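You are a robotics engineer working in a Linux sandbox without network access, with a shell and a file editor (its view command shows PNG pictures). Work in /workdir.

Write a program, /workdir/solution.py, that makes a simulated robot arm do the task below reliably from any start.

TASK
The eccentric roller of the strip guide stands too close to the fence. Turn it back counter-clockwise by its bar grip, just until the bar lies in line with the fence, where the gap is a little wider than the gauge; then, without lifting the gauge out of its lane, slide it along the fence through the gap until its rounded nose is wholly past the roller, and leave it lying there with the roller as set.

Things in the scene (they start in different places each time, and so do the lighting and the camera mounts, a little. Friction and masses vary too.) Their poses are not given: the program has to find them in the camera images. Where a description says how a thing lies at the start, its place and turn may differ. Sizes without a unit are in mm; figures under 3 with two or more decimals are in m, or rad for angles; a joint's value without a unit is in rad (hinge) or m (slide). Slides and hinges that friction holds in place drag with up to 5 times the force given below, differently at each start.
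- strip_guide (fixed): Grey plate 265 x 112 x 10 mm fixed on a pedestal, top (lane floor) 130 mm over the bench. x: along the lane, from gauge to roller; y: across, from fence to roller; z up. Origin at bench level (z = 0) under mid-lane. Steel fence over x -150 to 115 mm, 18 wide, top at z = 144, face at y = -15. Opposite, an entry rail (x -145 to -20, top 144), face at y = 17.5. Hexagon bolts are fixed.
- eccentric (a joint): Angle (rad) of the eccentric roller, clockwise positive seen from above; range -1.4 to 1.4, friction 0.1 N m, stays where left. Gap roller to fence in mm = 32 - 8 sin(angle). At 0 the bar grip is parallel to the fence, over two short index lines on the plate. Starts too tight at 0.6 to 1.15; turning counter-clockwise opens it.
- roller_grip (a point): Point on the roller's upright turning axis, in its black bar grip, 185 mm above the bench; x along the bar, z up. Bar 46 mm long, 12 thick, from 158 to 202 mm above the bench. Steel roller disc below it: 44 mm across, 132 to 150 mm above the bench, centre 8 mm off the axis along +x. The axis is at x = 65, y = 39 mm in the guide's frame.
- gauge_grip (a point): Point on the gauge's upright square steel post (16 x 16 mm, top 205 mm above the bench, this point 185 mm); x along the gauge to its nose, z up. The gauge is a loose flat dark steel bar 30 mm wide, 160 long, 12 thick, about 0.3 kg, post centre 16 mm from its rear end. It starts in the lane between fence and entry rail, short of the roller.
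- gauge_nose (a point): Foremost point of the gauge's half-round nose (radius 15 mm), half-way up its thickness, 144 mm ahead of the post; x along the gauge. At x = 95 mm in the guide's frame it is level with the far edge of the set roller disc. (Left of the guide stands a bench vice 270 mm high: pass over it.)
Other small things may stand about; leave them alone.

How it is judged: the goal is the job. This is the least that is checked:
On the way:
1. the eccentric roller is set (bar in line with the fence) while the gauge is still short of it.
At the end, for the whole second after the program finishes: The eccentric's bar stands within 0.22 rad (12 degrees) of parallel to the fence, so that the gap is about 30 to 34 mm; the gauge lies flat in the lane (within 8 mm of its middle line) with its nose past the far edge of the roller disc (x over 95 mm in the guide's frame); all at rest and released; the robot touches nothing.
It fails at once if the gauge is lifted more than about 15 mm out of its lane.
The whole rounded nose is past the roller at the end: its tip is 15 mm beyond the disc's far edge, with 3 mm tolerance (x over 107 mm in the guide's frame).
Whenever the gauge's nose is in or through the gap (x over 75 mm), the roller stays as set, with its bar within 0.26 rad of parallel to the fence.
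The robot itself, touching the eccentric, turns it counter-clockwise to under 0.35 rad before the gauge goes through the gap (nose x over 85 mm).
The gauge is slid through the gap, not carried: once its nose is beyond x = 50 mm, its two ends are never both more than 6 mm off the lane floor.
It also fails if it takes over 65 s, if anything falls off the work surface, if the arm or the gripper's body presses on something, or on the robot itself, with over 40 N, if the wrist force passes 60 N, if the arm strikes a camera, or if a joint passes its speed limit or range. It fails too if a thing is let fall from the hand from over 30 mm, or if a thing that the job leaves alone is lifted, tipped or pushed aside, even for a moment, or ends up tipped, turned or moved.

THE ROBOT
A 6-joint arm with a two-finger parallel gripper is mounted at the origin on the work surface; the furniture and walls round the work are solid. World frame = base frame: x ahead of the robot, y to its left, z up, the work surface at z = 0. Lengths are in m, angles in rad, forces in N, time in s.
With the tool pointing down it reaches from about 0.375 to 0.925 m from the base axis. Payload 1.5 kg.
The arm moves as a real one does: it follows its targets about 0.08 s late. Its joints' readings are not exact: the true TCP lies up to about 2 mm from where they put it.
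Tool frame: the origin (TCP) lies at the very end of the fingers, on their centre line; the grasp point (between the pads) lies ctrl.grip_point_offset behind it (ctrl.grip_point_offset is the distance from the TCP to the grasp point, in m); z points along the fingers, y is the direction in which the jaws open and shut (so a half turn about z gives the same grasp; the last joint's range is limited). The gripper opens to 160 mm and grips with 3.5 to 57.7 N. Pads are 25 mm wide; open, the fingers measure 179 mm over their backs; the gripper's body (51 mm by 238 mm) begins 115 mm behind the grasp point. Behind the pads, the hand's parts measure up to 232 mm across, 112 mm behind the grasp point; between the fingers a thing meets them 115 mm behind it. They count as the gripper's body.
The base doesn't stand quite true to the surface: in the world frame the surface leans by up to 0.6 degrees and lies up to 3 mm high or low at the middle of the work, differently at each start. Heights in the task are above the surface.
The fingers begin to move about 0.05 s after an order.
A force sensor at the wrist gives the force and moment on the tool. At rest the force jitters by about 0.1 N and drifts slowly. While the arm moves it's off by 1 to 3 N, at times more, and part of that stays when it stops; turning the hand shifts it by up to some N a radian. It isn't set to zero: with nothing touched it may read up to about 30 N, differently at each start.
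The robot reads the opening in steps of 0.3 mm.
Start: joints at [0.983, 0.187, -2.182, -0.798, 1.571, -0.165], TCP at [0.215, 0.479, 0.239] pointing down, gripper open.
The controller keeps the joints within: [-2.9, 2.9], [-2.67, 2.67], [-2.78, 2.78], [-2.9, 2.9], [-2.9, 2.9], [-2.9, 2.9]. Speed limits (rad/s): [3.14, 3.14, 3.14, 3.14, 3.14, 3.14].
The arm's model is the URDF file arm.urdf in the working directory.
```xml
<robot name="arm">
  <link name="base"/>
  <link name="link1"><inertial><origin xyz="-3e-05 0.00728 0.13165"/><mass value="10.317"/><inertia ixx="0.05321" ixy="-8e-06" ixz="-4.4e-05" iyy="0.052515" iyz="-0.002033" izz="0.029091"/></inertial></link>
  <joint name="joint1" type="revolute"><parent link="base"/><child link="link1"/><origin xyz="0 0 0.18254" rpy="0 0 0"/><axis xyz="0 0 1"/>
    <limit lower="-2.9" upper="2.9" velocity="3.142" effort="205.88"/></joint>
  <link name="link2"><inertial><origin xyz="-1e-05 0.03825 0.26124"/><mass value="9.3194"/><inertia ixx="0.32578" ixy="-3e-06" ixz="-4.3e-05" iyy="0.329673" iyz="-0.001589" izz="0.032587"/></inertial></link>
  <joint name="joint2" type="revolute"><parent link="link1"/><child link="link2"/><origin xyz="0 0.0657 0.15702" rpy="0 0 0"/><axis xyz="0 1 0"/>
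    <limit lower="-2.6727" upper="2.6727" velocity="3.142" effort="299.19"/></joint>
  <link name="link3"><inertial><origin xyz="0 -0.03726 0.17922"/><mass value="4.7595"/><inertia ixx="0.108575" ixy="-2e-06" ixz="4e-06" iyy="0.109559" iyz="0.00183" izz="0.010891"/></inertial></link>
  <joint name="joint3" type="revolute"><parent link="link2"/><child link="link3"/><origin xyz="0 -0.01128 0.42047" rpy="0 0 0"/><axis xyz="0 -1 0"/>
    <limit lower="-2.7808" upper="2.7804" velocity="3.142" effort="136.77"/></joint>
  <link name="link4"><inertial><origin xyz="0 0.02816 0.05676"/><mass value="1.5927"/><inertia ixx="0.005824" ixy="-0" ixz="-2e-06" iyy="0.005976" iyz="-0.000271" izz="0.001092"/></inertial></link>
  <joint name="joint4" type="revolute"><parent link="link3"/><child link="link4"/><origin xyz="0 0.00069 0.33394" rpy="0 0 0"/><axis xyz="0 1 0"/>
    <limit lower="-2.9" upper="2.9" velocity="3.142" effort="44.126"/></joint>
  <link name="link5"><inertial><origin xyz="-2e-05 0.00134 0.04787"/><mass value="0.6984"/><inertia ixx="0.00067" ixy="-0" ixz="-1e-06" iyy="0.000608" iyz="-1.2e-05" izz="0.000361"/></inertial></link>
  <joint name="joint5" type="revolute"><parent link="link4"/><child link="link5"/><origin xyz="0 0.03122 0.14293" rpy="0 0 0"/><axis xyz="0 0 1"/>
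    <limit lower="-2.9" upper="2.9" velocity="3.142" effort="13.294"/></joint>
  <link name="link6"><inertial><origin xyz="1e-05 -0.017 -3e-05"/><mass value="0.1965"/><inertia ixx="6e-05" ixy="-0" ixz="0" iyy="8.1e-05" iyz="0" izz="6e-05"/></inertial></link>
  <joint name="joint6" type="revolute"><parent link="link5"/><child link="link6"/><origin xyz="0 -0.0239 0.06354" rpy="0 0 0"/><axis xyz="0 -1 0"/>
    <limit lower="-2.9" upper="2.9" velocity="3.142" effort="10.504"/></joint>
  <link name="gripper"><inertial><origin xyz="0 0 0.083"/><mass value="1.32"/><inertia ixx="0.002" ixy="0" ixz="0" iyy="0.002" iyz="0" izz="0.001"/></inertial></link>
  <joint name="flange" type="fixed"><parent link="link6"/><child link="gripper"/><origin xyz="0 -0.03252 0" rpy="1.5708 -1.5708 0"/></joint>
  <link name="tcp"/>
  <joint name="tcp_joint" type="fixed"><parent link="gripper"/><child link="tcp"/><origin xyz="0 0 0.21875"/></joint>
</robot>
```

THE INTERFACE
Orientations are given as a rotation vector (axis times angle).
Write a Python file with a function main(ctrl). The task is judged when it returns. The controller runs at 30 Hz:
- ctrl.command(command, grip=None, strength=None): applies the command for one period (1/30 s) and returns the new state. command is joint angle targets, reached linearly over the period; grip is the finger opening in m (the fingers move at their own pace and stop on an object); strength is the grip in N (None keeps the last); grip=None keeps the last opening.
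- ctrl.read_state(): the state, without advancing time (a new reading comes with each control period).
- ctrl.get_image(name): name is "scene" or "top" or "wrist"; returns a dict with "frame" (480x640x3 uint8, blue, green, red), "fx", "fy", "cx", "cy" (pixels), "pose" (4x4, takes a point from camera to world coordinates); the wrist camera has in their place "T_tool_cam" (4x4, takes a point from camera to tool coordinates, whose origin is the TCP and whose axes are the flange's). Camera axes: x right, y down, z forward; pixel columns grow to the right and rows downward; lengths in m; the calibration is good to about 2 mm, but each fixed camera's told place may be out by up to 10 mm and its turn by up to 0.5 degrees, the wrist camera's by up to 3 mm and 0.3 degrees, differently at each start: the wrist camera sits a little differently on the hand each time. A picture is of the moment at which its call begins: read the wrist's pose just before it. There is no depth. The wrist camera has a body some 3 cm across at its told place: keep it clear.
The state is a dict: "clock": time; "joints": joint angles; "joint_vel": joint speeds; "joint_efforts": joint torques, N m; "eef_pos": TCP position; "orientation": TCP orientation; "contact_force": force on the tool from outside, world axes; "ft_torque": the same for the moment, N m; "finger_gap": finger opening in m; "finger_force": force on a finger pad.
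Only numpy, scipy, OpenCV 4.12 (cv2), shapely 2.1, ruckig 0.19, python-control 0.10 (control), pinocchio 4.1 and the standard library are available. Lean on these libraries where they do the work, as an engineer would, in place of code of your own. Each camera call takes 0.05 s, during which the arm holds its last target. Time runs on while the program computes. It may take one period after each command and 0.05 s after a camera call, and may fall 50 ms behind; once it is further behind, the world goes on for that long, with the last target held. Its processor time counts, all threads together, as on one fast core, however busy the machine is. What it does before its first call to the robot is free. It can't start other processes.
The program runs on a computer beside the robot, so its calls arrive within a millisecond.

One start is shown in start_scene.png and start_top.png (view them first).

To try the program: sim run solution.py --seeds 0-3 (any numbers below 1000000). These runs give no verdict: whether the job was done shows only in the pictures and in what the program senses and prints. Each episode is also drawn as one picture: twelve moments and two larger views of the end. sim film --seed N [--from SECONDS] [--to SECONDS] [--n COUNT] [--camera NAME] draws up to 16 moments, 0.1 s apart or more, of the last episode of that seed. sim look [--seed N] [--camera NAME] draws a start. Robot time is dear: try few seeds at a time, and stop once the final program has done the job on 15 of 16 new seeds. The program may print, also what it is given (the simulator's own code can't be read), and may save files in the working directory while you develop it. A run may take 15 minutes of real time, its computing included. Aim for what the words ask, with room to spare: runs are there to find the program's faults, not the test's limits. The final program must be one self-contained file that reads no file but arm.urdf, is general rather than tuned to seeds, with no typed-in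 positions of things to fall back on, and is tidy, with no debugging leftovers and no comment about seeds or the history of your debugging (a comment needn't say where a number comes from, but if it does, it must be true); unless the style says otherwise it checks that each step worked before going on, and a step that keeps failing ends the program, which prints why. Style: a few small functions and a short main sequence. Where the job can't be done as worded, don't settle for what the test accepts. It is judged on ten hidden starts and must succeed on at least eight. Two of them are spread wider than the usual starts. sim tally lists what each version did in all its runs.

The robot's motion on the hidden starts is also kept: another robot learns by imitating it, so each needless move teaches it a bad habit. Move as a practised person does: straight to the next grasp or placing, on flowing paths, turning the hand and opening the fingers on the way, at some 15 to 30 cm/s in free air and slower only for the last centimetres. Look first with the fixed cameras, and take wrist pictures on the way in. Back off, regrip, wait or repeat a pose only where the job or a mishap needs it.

View /workdir/start_scene.png

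View /workdir/start_top.png

```bash
cd /workdir; ls -la; sim --help; cat arm.urdf | head -50; nproc
```

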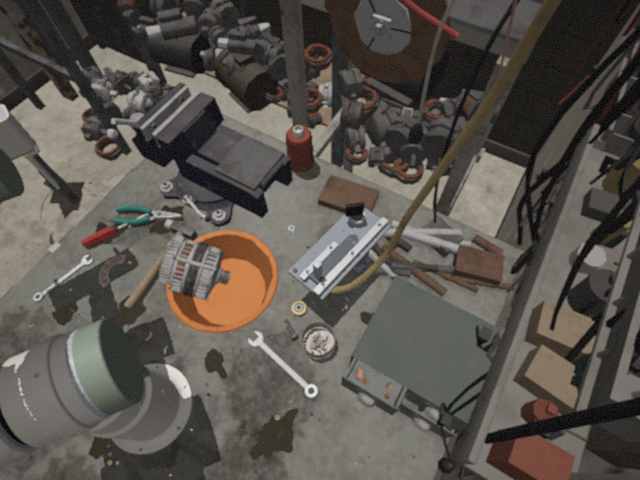

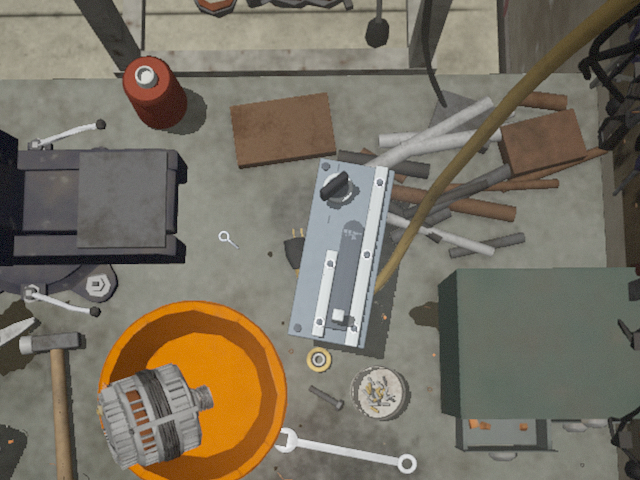

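```text
total 1064
drwxr-xr-x  3 agent agent   4096 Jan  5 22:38 .
drwxr-xr-x 23 root  root    4096 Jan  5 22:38 ..
-rw-r--r--  1 agent agent   3054 Jan  1  1970 arm.urdf
drwxr-xr-x  2 agent agent   4096 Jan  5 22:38 pics
-rw-r--r--  1 agent agent 559049 Jan  1  1970 start_scene.png
-rw-r--r--  1 agent agent 509913 Jan  1  1970 start_top.png
usage: sim [-h] {run,look,film,tally} ...

positional arguments:
  {run,look,film,tally}

options:
  -h, --help            show this help message and exit
<robot name="arm">
  <link name="base"/>
  <link name="link1"><inertial><origin xyz="-3e-05 0.00728 0.13165"/><mass value="10.317"/><inertia ixx="0.05321" ixy="-8e-06" ixz="-4.4e-05" iyy="0.052515" iyz="-0.002033" izz="0.029091"/></inertial></link>
  <joint name="joint1" type="revolute"><parent link="base"/><child link="link1"/><origin xyz="0 0 0.18254" rpy="0 0 0"/><axis xyz="0 0 1"/>
    <limit lower="-2.9" upper="2.9" velocity="3.142" effort="205.88"/></joint>
  <link name="link2"><inertial><origin xyz="-1e-05 0.03825 0.26124"/><mass value="9.3194"/><inertia ixx="0.32578" ixy="-3e-06" ixz="-4.3e-05" iyy="0.329673" iyz="-0.001589" izz="0.032587"/></inertial></link>
  <joint name="joint2" type="revolute"><parent link="link1"/><child link="link2"/><origin xyz="0 0.0657 0.15702" rpy="0 0 0"/><axis xyz="0 1 0"/>
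    <limit lower="-2.6727" upper="2.6727" velocity="3.142" effort="299.19"/></joint>
  <link name="link3"><inertial><origin xyz="0 -0.03726 0.17922"/><mass value="4.7595"/><inertia ixx="0.108575" ixy="-2e-06" ixz="4e-06" iyy="0.109559" iyz="0.00183" izz="0.010891"/></inertial></link>
  <joint name="joint3" type="revolute"><parent link="link2"/><child link="link3"/><origin xyz="0 -0.01128 0.42047" rpy="0 0 0"/><axis xyz="0 -1 0"/>
    <limit lower="-2.7808" upper="2.7804" velocity="3.142" effort="136.77"/></joint>
  <link name="link4"><inertial><origin xyz="0 0.02816 0.05676"/><mass value="1.5927"/><inertia ixx="0.005824" ixy="-0" ixz="-2e-06" iyy="0.005976" iyz="-0.000271" izz="0.001092"/></inertial></link>
  <joint name="joint4" type="revolute"><parent link="link3"/><child link="link4"/><origin xyz="0 0.00069 0.33394" rpy="0 0 0"/><axis xyz="0 1 0"/>
    <limit lower="-2.9" upper="2.9" velocity="3.142" effort="44.126"/></joint>
  <link name="link5"><inertial><origin xyz="-2e-05 0.00134 0.04787"/><mass value="0.6984"/><inertia ixx="0.00067" ixy="-0" ixz="-1e-06" iyy="0.000608" iyz="-1.2e-05" izz="0.000361"/></inertial></link>
  <joint name="joint5" type="revolute"><parent link="link4"/><child link="link5"/><origin xyz="0 0.03122 0.14293" rpy="0 0 0"/><axis xyz="0 0 1"/>
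    <limit lower="-2.9" upper="2.9" velocity="3.142" effort="13.294"/></joint>
  <link name="link6"><inertial><origin xyz="1e-05 -0.017 -3e-05"/><mass value="0.1965"/><inertia ixx="6e-05" ixy="-0" ixz="0" iyy="8.1e-05" iyz="0" izz="6e-05"/></inertial></link>
  <joint name="joint6" type="revolute"><parent link="link5"/><child link="link6"/><origin xyz="0 -0.0239 0.06354" rpy="0 0 0"/><axis xyz="0 -1 0"/>
    <limit lower="-2.9" upper="2.9" velocity="3.142" effort="10.504"/></joint>
  <link name="gripper"><inertial><origin xyz="0 0 0.083"/><mass value="1.32"/><inertia ixx="0.002" ixy="0" ixz="0" iyy="0.002" iyz="0" izz="0.001"/></inertial></link>
  <joint name="flange" type="fixed"><parent link="link6"/><child link="gripper"/><origin xyz="0 -0.03252 0" rpy="1.5708 -1.5708 0"/></joint>
  <link name="tcp"/>
  <joint name="tcp_joint" type="fixed"><parent link="gripper"/><child link="tcp"/><origin xyz="0 0 0.21875"/></joint>
</robot>4
```

```bash
cd /workdir; for c in run look film tally; do sim $c --help; done; ls pics; for s in 1 2 3 4 5 6; do sim look --seed $s --camera top; done; sim look --seed 1 --camera wrist
```

```text
usage: sim run [-h] [--seeds SEEDS] [--film] program

positional arguments:
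  program

options:
  -h, --help     show this help message and exit
  --seeds SEEDS
  --film
usage: sim look [-h] [--seed SEED] [--camera CAMERA]

options:
  -h, --help       show this help message and exit
  --seed SEED
  --camera CAMERA
usage: sim film [-h] [--seed SEED] [--from START] [--to STOP] [--n N]
                [--camera CAMERA]

options:
  -h, --help       show this help message and exit
  --seed SEED
  --from START
  --to STOP
  --n N
  --camera CAMERA
usage: sim tally [-h] [program]

positional arguments:
  program

options:
  -h, --help  show this help message and exit
picture: /workdir/pics/look_1.png
picture: /workdir/pics/look_2.png
picture: /workdir/pics/look_3.png
picture: /workdir/pics/look_4.png
picture: /workdir/pics/look_5.png
picture: /workdir/pics/look_6.png
picture: /workdir/pics/look_7.png
```

```bash
cd /workdir; python3 -c "
import cv2,numpy as np
I=[cv2.imread(f'pics/look_{i}.png') for i in range(1,8)]
print([i.shape for i in I])
cv2.imwrite('m.png',np.vstack([np.hstack(I[:3]),np.hstack(I[3:6])]))"
```

View /workdir/m.png

View /workdir/pics/look_7.png

```text
[(480, 640, 3), (480, 640, 3), (480, 640, 3), (480, 640, 3), (480, 640, 3), (480, 640, 3), (480, 640, 3)]
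```

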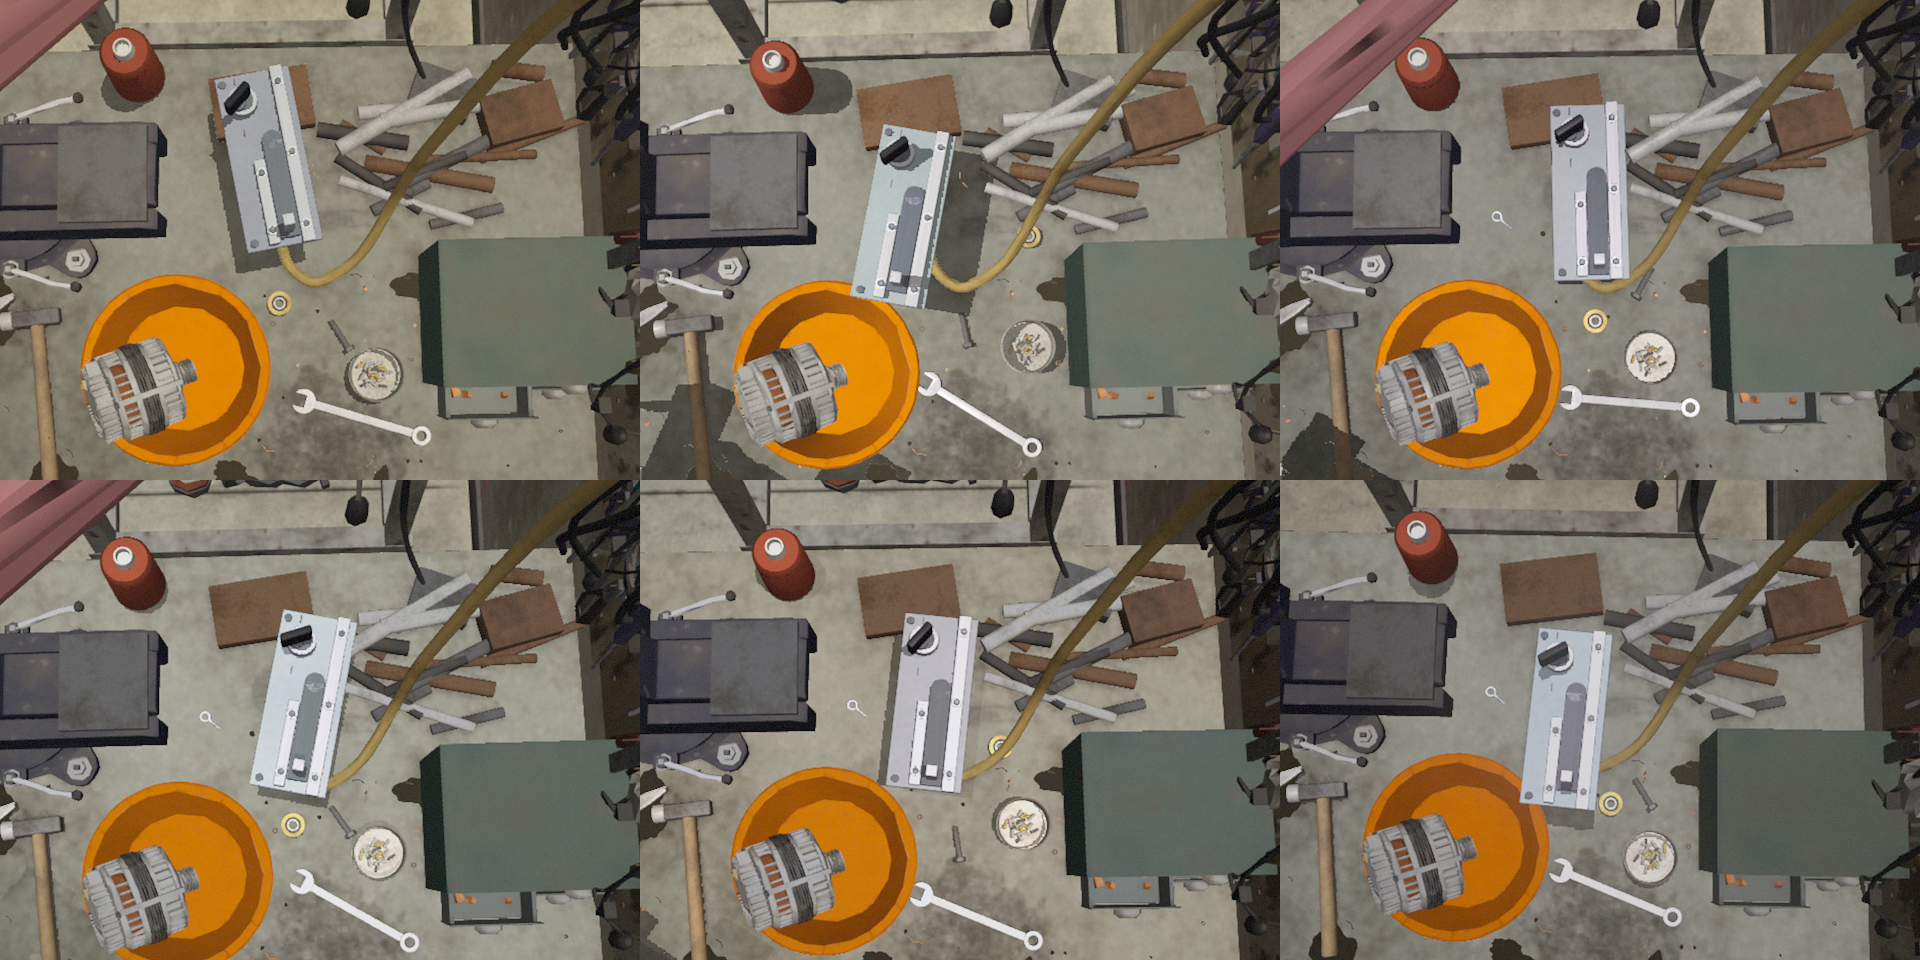

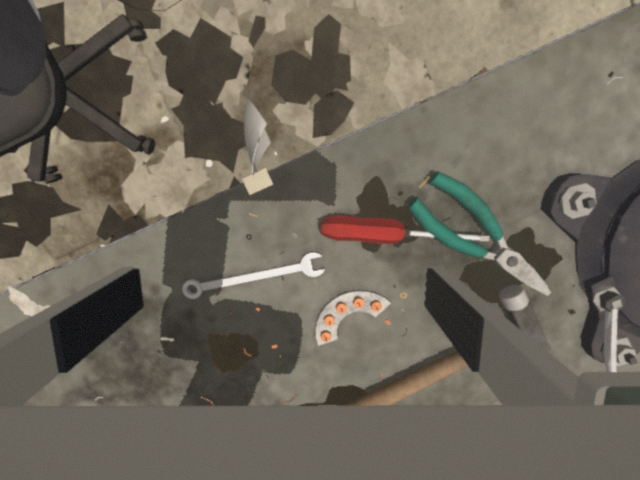

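```bash
cd /workdir; mkdir -p d; cat > probe.py <<'E'
import numpy as np, pickle, time
def main(ctrl):
    np.set_printoptions(precision=4,suppress=True)
    s=ctrl.read_state(); print(s, ctrl.grip_point_offset, [a for a in dir(ctrl) if a[0]!='_'])
    D={'s':s}
    for n in ('top','scene','wrist'):
        im=ctrl.get_image(n); D[n]=im
        print(n,{k:v for k,v in im.items() if k!='frame'})
    pickle.dump(D,open('d/probe.pkl','wb'))
E
sim run probe.py --seeds 1; ls d pics
```

```text
seed 1: ran (1.45 s)
  peaks (forces smoothed over 0.04 s; joint_speed as a share of its limit): {'wrist_N': 0.42, 'joint_speed': 0.0}
  printed:
    {'clock': 0.0, 'joints': array([ 0.9829,  0.1923, -2.1896, -0.7918,  1.5709, -0.1652]), 'joint_vel': array([-0.0005, -0.0007,  0.0014, -0.0014,  0.0006,  0.0011]), 'joint_efforts': array([ -0.2665, -31.4328,  19.6335,  -5.0946,  -0.015 ,   0.0136]), 'eef_pos': array([0.2118, 0.4735, 0.2311]), 'orientation': array([ 2.6316,  1.7018, -0.0278]), 'contact_force': array([ 1.3996, -8.7708, -3.9981]), 'ft_torque': array([-0.0904,  0.0406, -0.1092]), 'finger_force': 0.0, 'finger_gap': 0.159929} 0.0115 ['Unreachable', 'command', 'get_image', 'grip_point_offset', 'read_state']
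    top {'fx': 900.2321303901902, 'fy': 900.2321303901902, 'cx': 299.95322428074667, 'cy': 241.91069982321582, 'pose': array([[-0.019 , -0.9935,  0.1124,  0.3565],
           [-0.9998,  0.0186, -0.0045, -0.1581],
           [ 0.0024, -0.1125, -0.9936,  1.4248],
           [ 0.    ,  0.    ,  0.    ,  1.    ]])}
    scene {'fx': 405.9152373500447, 'fy': 405.9152373500447, 'cx': 322.02758590138586, 'cy': 245.77292961945545, 'pose': array([[ 0.5225, -0.7413,  0.4213,  0.1264],
           [-0.8526, -0.4494,  0.2666, -0.4235],
           [-0.0083, -0.4985, -0.8669,  0.9984],
           [ 0.    ,  0.    ,  0.    ,  1.    ]])}
    wrist {'fx': 368.4492116273953, 'fy': 368.4492116273953, 'cx': 316.37814795810147, 'cy': 241.58855819676535, 'T_tool_cam': array([[-0.0005, -0.9753, -0.2207,  0.0703],
           [ 1.    , -0.0005, -0.    ,  0.0167],
           [-0.0001, -0.2207,  0.9753, -0.1978],
           [ 0.    ,  0.    ,  0.    ,  1.    ]])}
1 run
d:
probe.pkl

pics:
look_1.png
look_2.png
look_3.png
look_4.png
look_5.png
look_6.png
look_7.png
```

```bash
cd /workdir; cat > v.py <<'E'
import numpy as np,cv2,pickle
D=pickle.load(open('d/probe.pkl','rb'))
def ortho(im,z,x0,x1,y0,y1,r):
    X,Y=np.meshgrid(np.arange(x1,x0,-r),np.arange(y1,y0,-r),indexing='ij')
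    P=np.stack([X,Y,X*0+z],-1); T=im['pose']; c=(P-T[:3,3])@T[:3,:3]
    return cv2.remap(im['frame'],(c[...,0]/c[...,2]*im['fx']+im['cx']).astype('f4'),(c[...,1]/c[...,2]*im['fy']+im['cy']).astype('f4'),cv2.INTER_CUBIC)
cv2.imwrite('m.png',np.hstack([ortho(D[n],.13,.42,.82,-.25,.05,.0004) for n in('top','scene')]))
cv2.imwrite('m2.png',np.hstack([ortho(D[n],.0,.0,1.,-.7,.7,.0015) for n in('top','scene')]))
E
python3 v.py
```

View /workdir/m.png

View /workdir/m2.png

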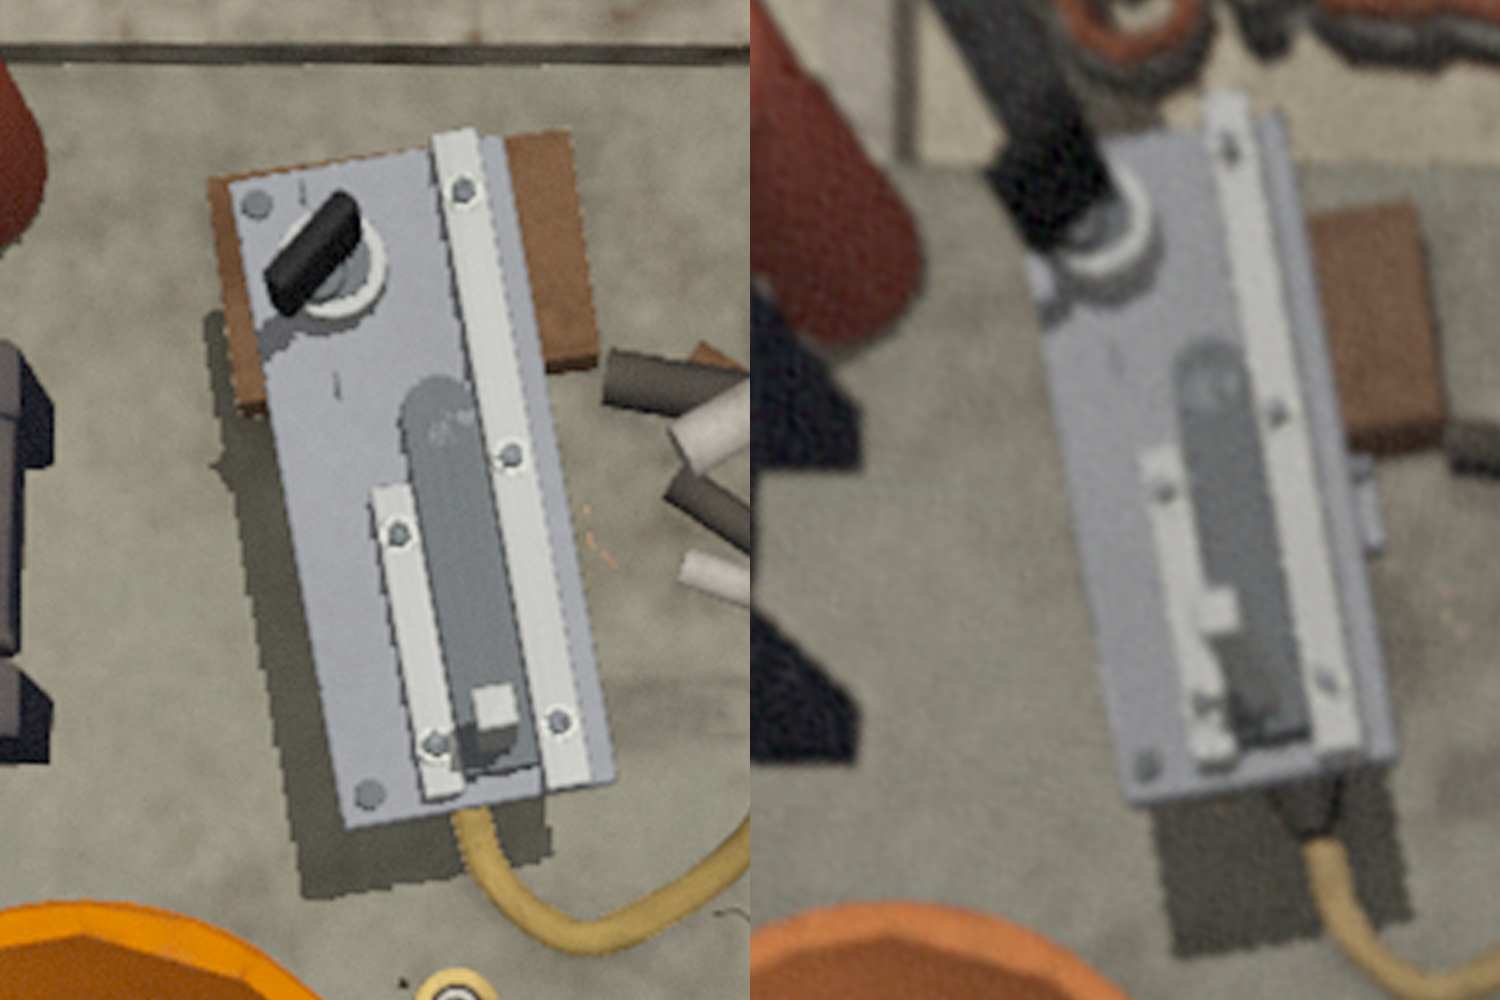

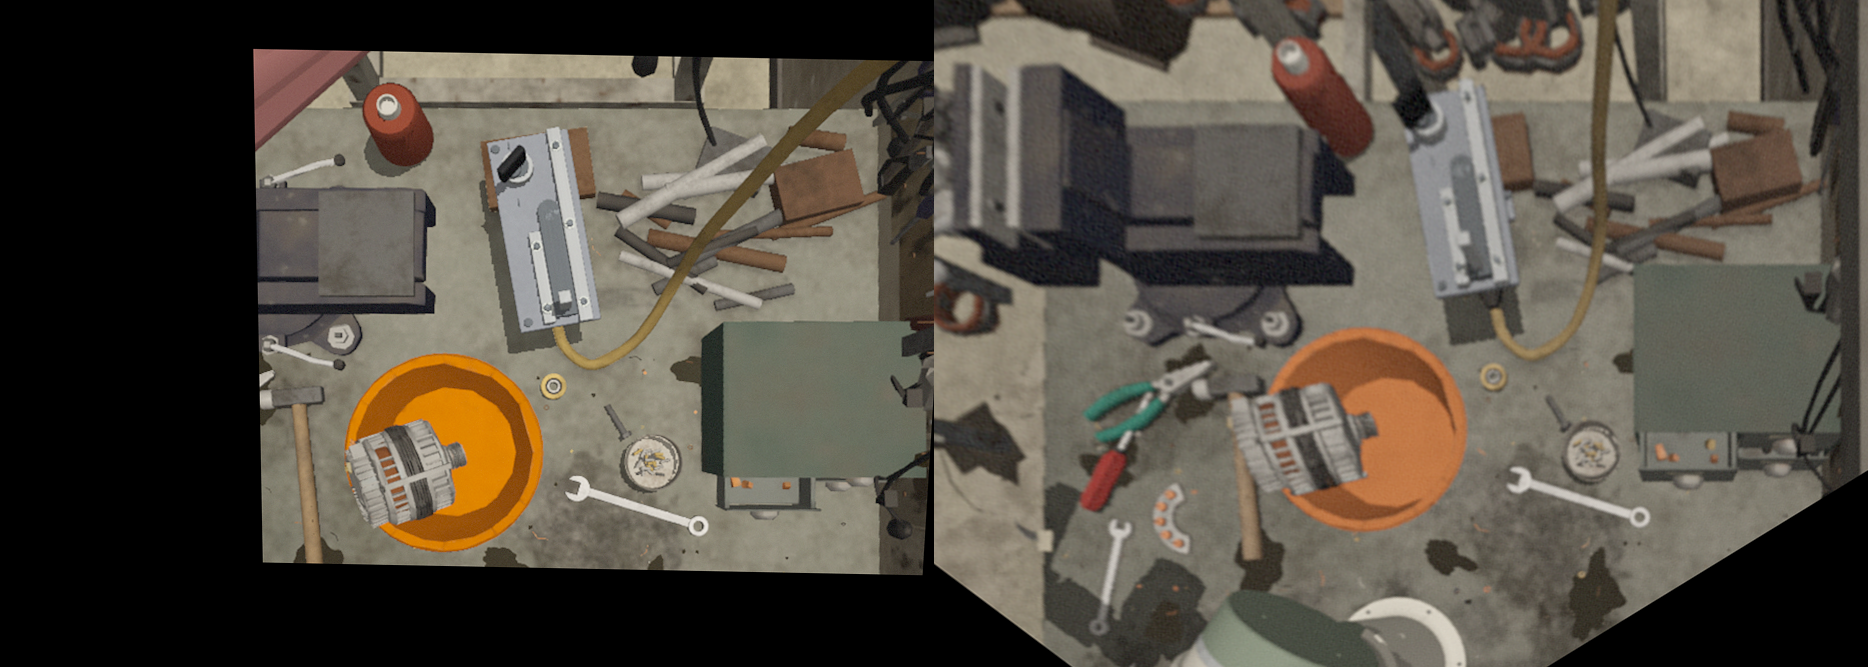

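```bash
cd /workdir; time (for s in $(seq 10 41); do f=$(sim look --seed $s --camera top | awk '{print $2}'); cp $f d/top_$s.png; done); python3 -c "
import cv2,numpy as np
I=[cv2.imread(f'd/top_{i}.png')[30:400,190:440] for i in range(10,42)]
cv2.imwrite('m.png',np.vstack([np.hstack(I[k:k+8]) for k in range(0,32,8)]))"
```

View /workdir/m.png

```text

real	2m19.419s
user	0m1.450s
sys	0m0.391s
```

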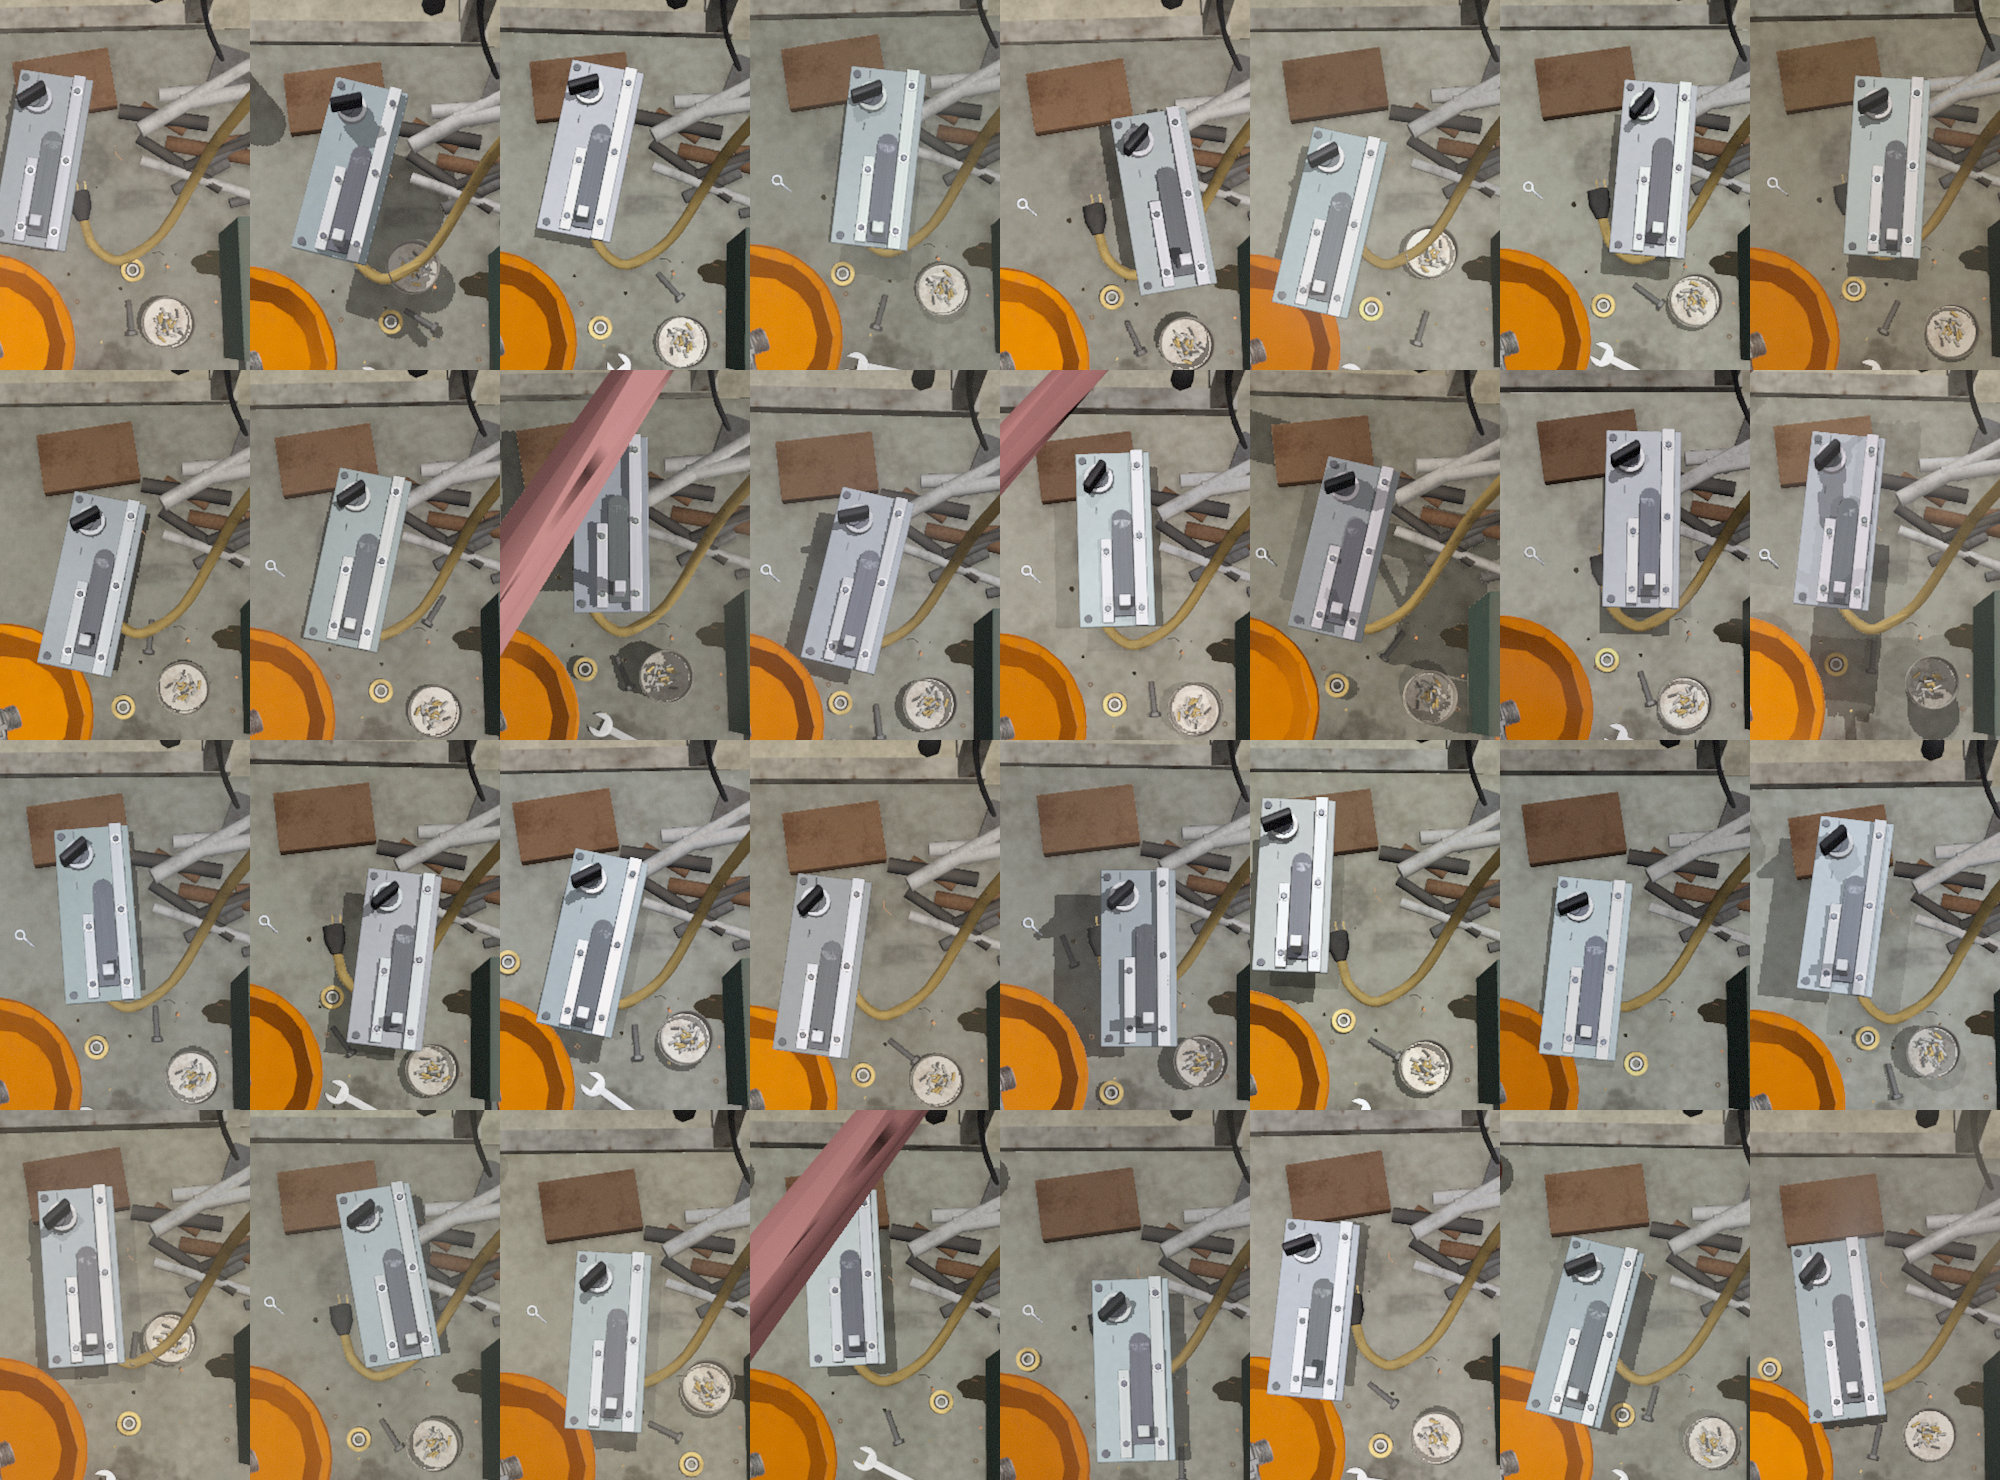

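```bash
cd /workdir; for s in $(seq 10 41); do f=$(sim look --seed $s --camera scene | awk '{print $2}'); cp $f d/scene_$s.png; done
cat > vis.py <<'E'
import cv2
import numpy as np
cv2.setNumThreads(1)
MM=1e-3
FLOOR_Z, FENCE_Z = 0.130, 0.144
PLATE = (-0.150, 0.115, -0.042, 0.070)
FENCE = (-0.150, 0.115, -0.033, -0.015)
RAIL = (-0.145, -0.020, 0.0175, 0.0325)
LANE = (-0.135, 0.010, -0.015, 0.0175)
AXIS = np.array([0.065, 0.039, 0.0])

def rot_z(a):
    c, s = np.cos(a), np.sin(a)
    return np.array([[c, -s, 0], [s, c, 0], [0, 0, 1]])

def place(pose, points):
    return np.asarray(points) @ rot_z(pose[3]).T + pose[:3]

def corners(box, z):
    x0, x1, y0, y1 = box
    return np.array([[x0, y0, z], [x1, y0, z], [x1, y1, z], [x0, y1, z]])

class View:
    def __init__(self, image, pose):
        self.pose = pose
        self.focal = np.array([image["fx"], image["fy"]])
        self.centre = np.array([image["cx"], image["cy"]])
        self.light = np.log(cv2.cvtColor(image["frame"], cv2.COLOR_BGR2GRAY).astype(np.float32) + 20)
    def pixels(self, points):
        p = (points - self.pose[:3, 3]) @ self.pose[:3, :3]
        return p[..., :2] / p[..., 2:] * self.focal + self.centre
    def sample(self, points):
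        return cv2.remap(self.light, self.pixels(points).astype(np.float32), None, cv2.INTER_LINEAR, borderMode=cv2.BORDER_REPLICATE)

def contrast(picture, cell):
    return np.tanh((picture - cv2.GaussianBlur(picture, (0, 0), 0.009 / cell)) / 0.08)

def guide_template(yaw, cell):
    half = round(0.165 / cell)
    fine = 3
    n=2*half+1
    canvas = np.zeros((n*fine, n*fine), np.float32)
    def px(p): return np.round(((place([0,0,0,yaw], p)[..., 1::-1] / cell + half) * fine + 1)).astype(np.int32)
    for box, shade in ((PLATE, .15), (LANE, -.15), (FENCE, .4), (RAIL, .4)):
        cv2.fillConvexPoly(canvas, px(corners(box, 0)), shade)
    return contrast(cv2.resize(canvas, (n, n), interpolation=cv2.INTER_AREA), cell)

def match_guide(view, xs, ys, yaws, cell):
    half = round(0.165 / cell)
    gx = xs[0] + cell*np.arange(-half, len(xs)+half); gy = ys[0] + cell*np.arange(-half, len(ys)+half)
    grid = np.stack(np.meshgrid(gx, gy, [FENCE_Z], indexing="ij"), -1)[:, :, 0]
    plan = contrast(view.sample(grid), cell)
    return np.array([cv2.matchTemplate(plan, t, cv2.TM_CCORR)/(t*t).sum() for t in (guide_template(y, cell) for y in yaws)])
E
cat > t1.py <<'E'
from vis import *
import pickle,time
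from scipy.ndimage import maximum_filter
D=pickle.load(open('d/probe.pkl','rb'))
cell=.004; xs=np.arange(.35,.9,cell); ys=np.arange(-.4,.3,cell); yaws=np.radians(np.arange(-60,61,3))
out=[]
for s in range(10,42):
    r=[];S=[];t=time.process_time()
    for n in('top','scene'):
        im=dict(D[n]);im['frame']=cv2.imread(f'd/{n}_{s}.png');v=View(im,im['pose'])
        sc=match_guide(v,xs,ys,yaws,cell);k,i,j=np.unravel_index(sc.argmax(),sc.shape)
        m=sc.max(0).copy();m[max(i-15,0):i+15,max(j-10,0):j+10]=0
        r+=[xs[i],ys[j],np.degrees(yaws[k]),sc.max(),m.max()]
        f=im['frame'];g=np.array([xs[i],ys[j],0,yaws[k]])
        for b in(FENCE,RAIL):cv2.polylines(f,[v.pixels(place(g,corners(b,.144))).round().astype('i4')],True,(0,0,255))
        if n=='scene':out.append(f[140:360,230:480])
    print(s,np.round(r,3).tolist(),round(time.process_time()-t,2))
cv2.imwrite('m.png',np.vstack([np.hstack(out[k:k+8]) for k in range(0,32,8)]))
E
OMP_NUM_THREADS=1 python3 t1.py
```

View /workdir/m.png

```text
10 [0.59, -0.084, -12.0, 0.453, 0.417, 0.63, -0.084, -9.0, 0.416, 0.308] 0.16
11 [0.574, -0.164, -15.0, 0.689, 0.473, 0.682, -0.18, -15.0, 0.597, 0.523] 0.15
12 [0.61, -0.156, -15.0, 0.547, 0.46, 0.67, -0.14, -12.0, 0.519, 0.367] 0.16
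13 [0.594, -0.208, -9.0, 0.667, 0.47, 0.634, -0.176, -9.0, 0.544, 0.435] 0.16
14 [0.534, -0.252, 9.0, 0.689, 0.507, 0.57, -0.248, 9.0, 0.579, 0.386] 0.15
15 [0.502, -0.136, -15.0, 0.571, 0.451, 0.542, -0.112, -12.0, 0.575, 0.355] 0.16
16 [0.586, -0.244, -6.0, 0.629, 0.47, 0.626, -0.224, -6.0, 0.461, 0.411] 0.14
17 [0.582, -0.22, -6.0, 0.719, 0.511, 0.606, -0.212, -6.0, 0.49, 0.371] 0.14
18 [0.53, -0.156, -12.0, 0.515, 0.421, 0.55, -0.152, -12.0, 0.481, 0.34] 0.15
19 [0.558, -0.18, -15.0, 0.522, 0.479, 0.59, -0.188, -18.0, 0.501, 0.329] 0.09
20 [0.61, -0.18, 0.0, 0.614, 0.406, 0.634, -0.18, 0.0, 0.551, 0.424] 0.1
21 [0.514, -0.176, -15.0, 0.567, 0.438, 0.586, -0.196, -15.0, 0.497, 0.364] 0.1
22 [0.59, -0.184, 0.0, 0.643, 0.482, 0.634, -0.168, 3.0, 0.503, 0.362] 0.1
23 [0.574, -0.16, -15.0, 0.634, 0.452, 0.618, -0.168, -15.0, 0.611, 0.445] 0.1
24 [0.61, -0.224, -3.0, 0.573, 0.462, 0.626, -0.192, 3.0, 0.514, 0.437] 0.1
25 [0.606, -0.148, -6.0, 0.544, 0.501, 0.626, -0.176, -9.0, 0.436, 0.337] 0.1
26 [0.586, -0.156, 3.0, 0.557, 0.383, 0.634, -0.14, 6.0, 0.51, 0.391] 0.09
27 [0.514, -0.232, -9.0, 0.613, 0.45, 0.538, -0.232, -6.0, 0.544, 0.436] 0.09
28 [0.53, -0.156, -15.0, 0.65, 0.483, 0.566, -0.156, -9.0, 0.571, 0.363] 0.09
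29 [0.506, -0.124, -9.0, 0.691, 0.488, 0.546, -0.108, -6.0, 0.543, 0.375] 0.1
30 [0.518, -0.216, 0.0, 0.676, 0.502, 0.55, -0.18, 3.0, 0.59, 0.407] 0.1
31 [0.626, -0.084, -3.0, 0.562, 0.536, 0.658, -0.088, -6.0, 0.436, 0.319] 0.09
32 [0.502, -0.148, -9.0, 0.505, 0.505, 0.526, -0.128, -6.0, 0.466, 0.328] 0.09
33 [0.594, -0.16, -9.0, 0.583, 0.43, 0.65, -0.128, -6.0, 0.346, 0.329] 0.09
34 [0.59, -0.136, 3.0, 0.641, 0.447, 0.602, -0.14, 0.0, 0.441, 0.327] 0.09
35 [0.59, -0.216, 9.0, 0.602, 0.445, 0.658, -0.184, 12.0, 0.54, 0.399] 0.09
36 [0.498, -0.176, -6.0, 0.611, 0.476, 0.562, -0.136, -3.0, 0.544, 0.373] 0.1
37 [0.59, -0.156, 0.0, 0.587, 0.479, 0.642, -0.16, 0.0, 0.428, 0.31] 0.1
38 [0.454, -0.208, 0.0, 0.656, 0.478, 0.534, -0.196, 3.0, 0.503, 0.394] 0.1
39 [0.542, -0.112, -6.0, 0.564, 0.455, 0.59, -0.1, -9.0, 0.507, 0.33] 0.12
40 [0.506, -0.144, -15.0, 0.631, 0.431, 0.562, -0.128, -15.0, 0.569, 0.368] 0.12
41 [0.518, -0.14, 6.0, 0.624, 0.468, 0.578, -0.12, 9.0, 0.49, 0.365] 0.11
```

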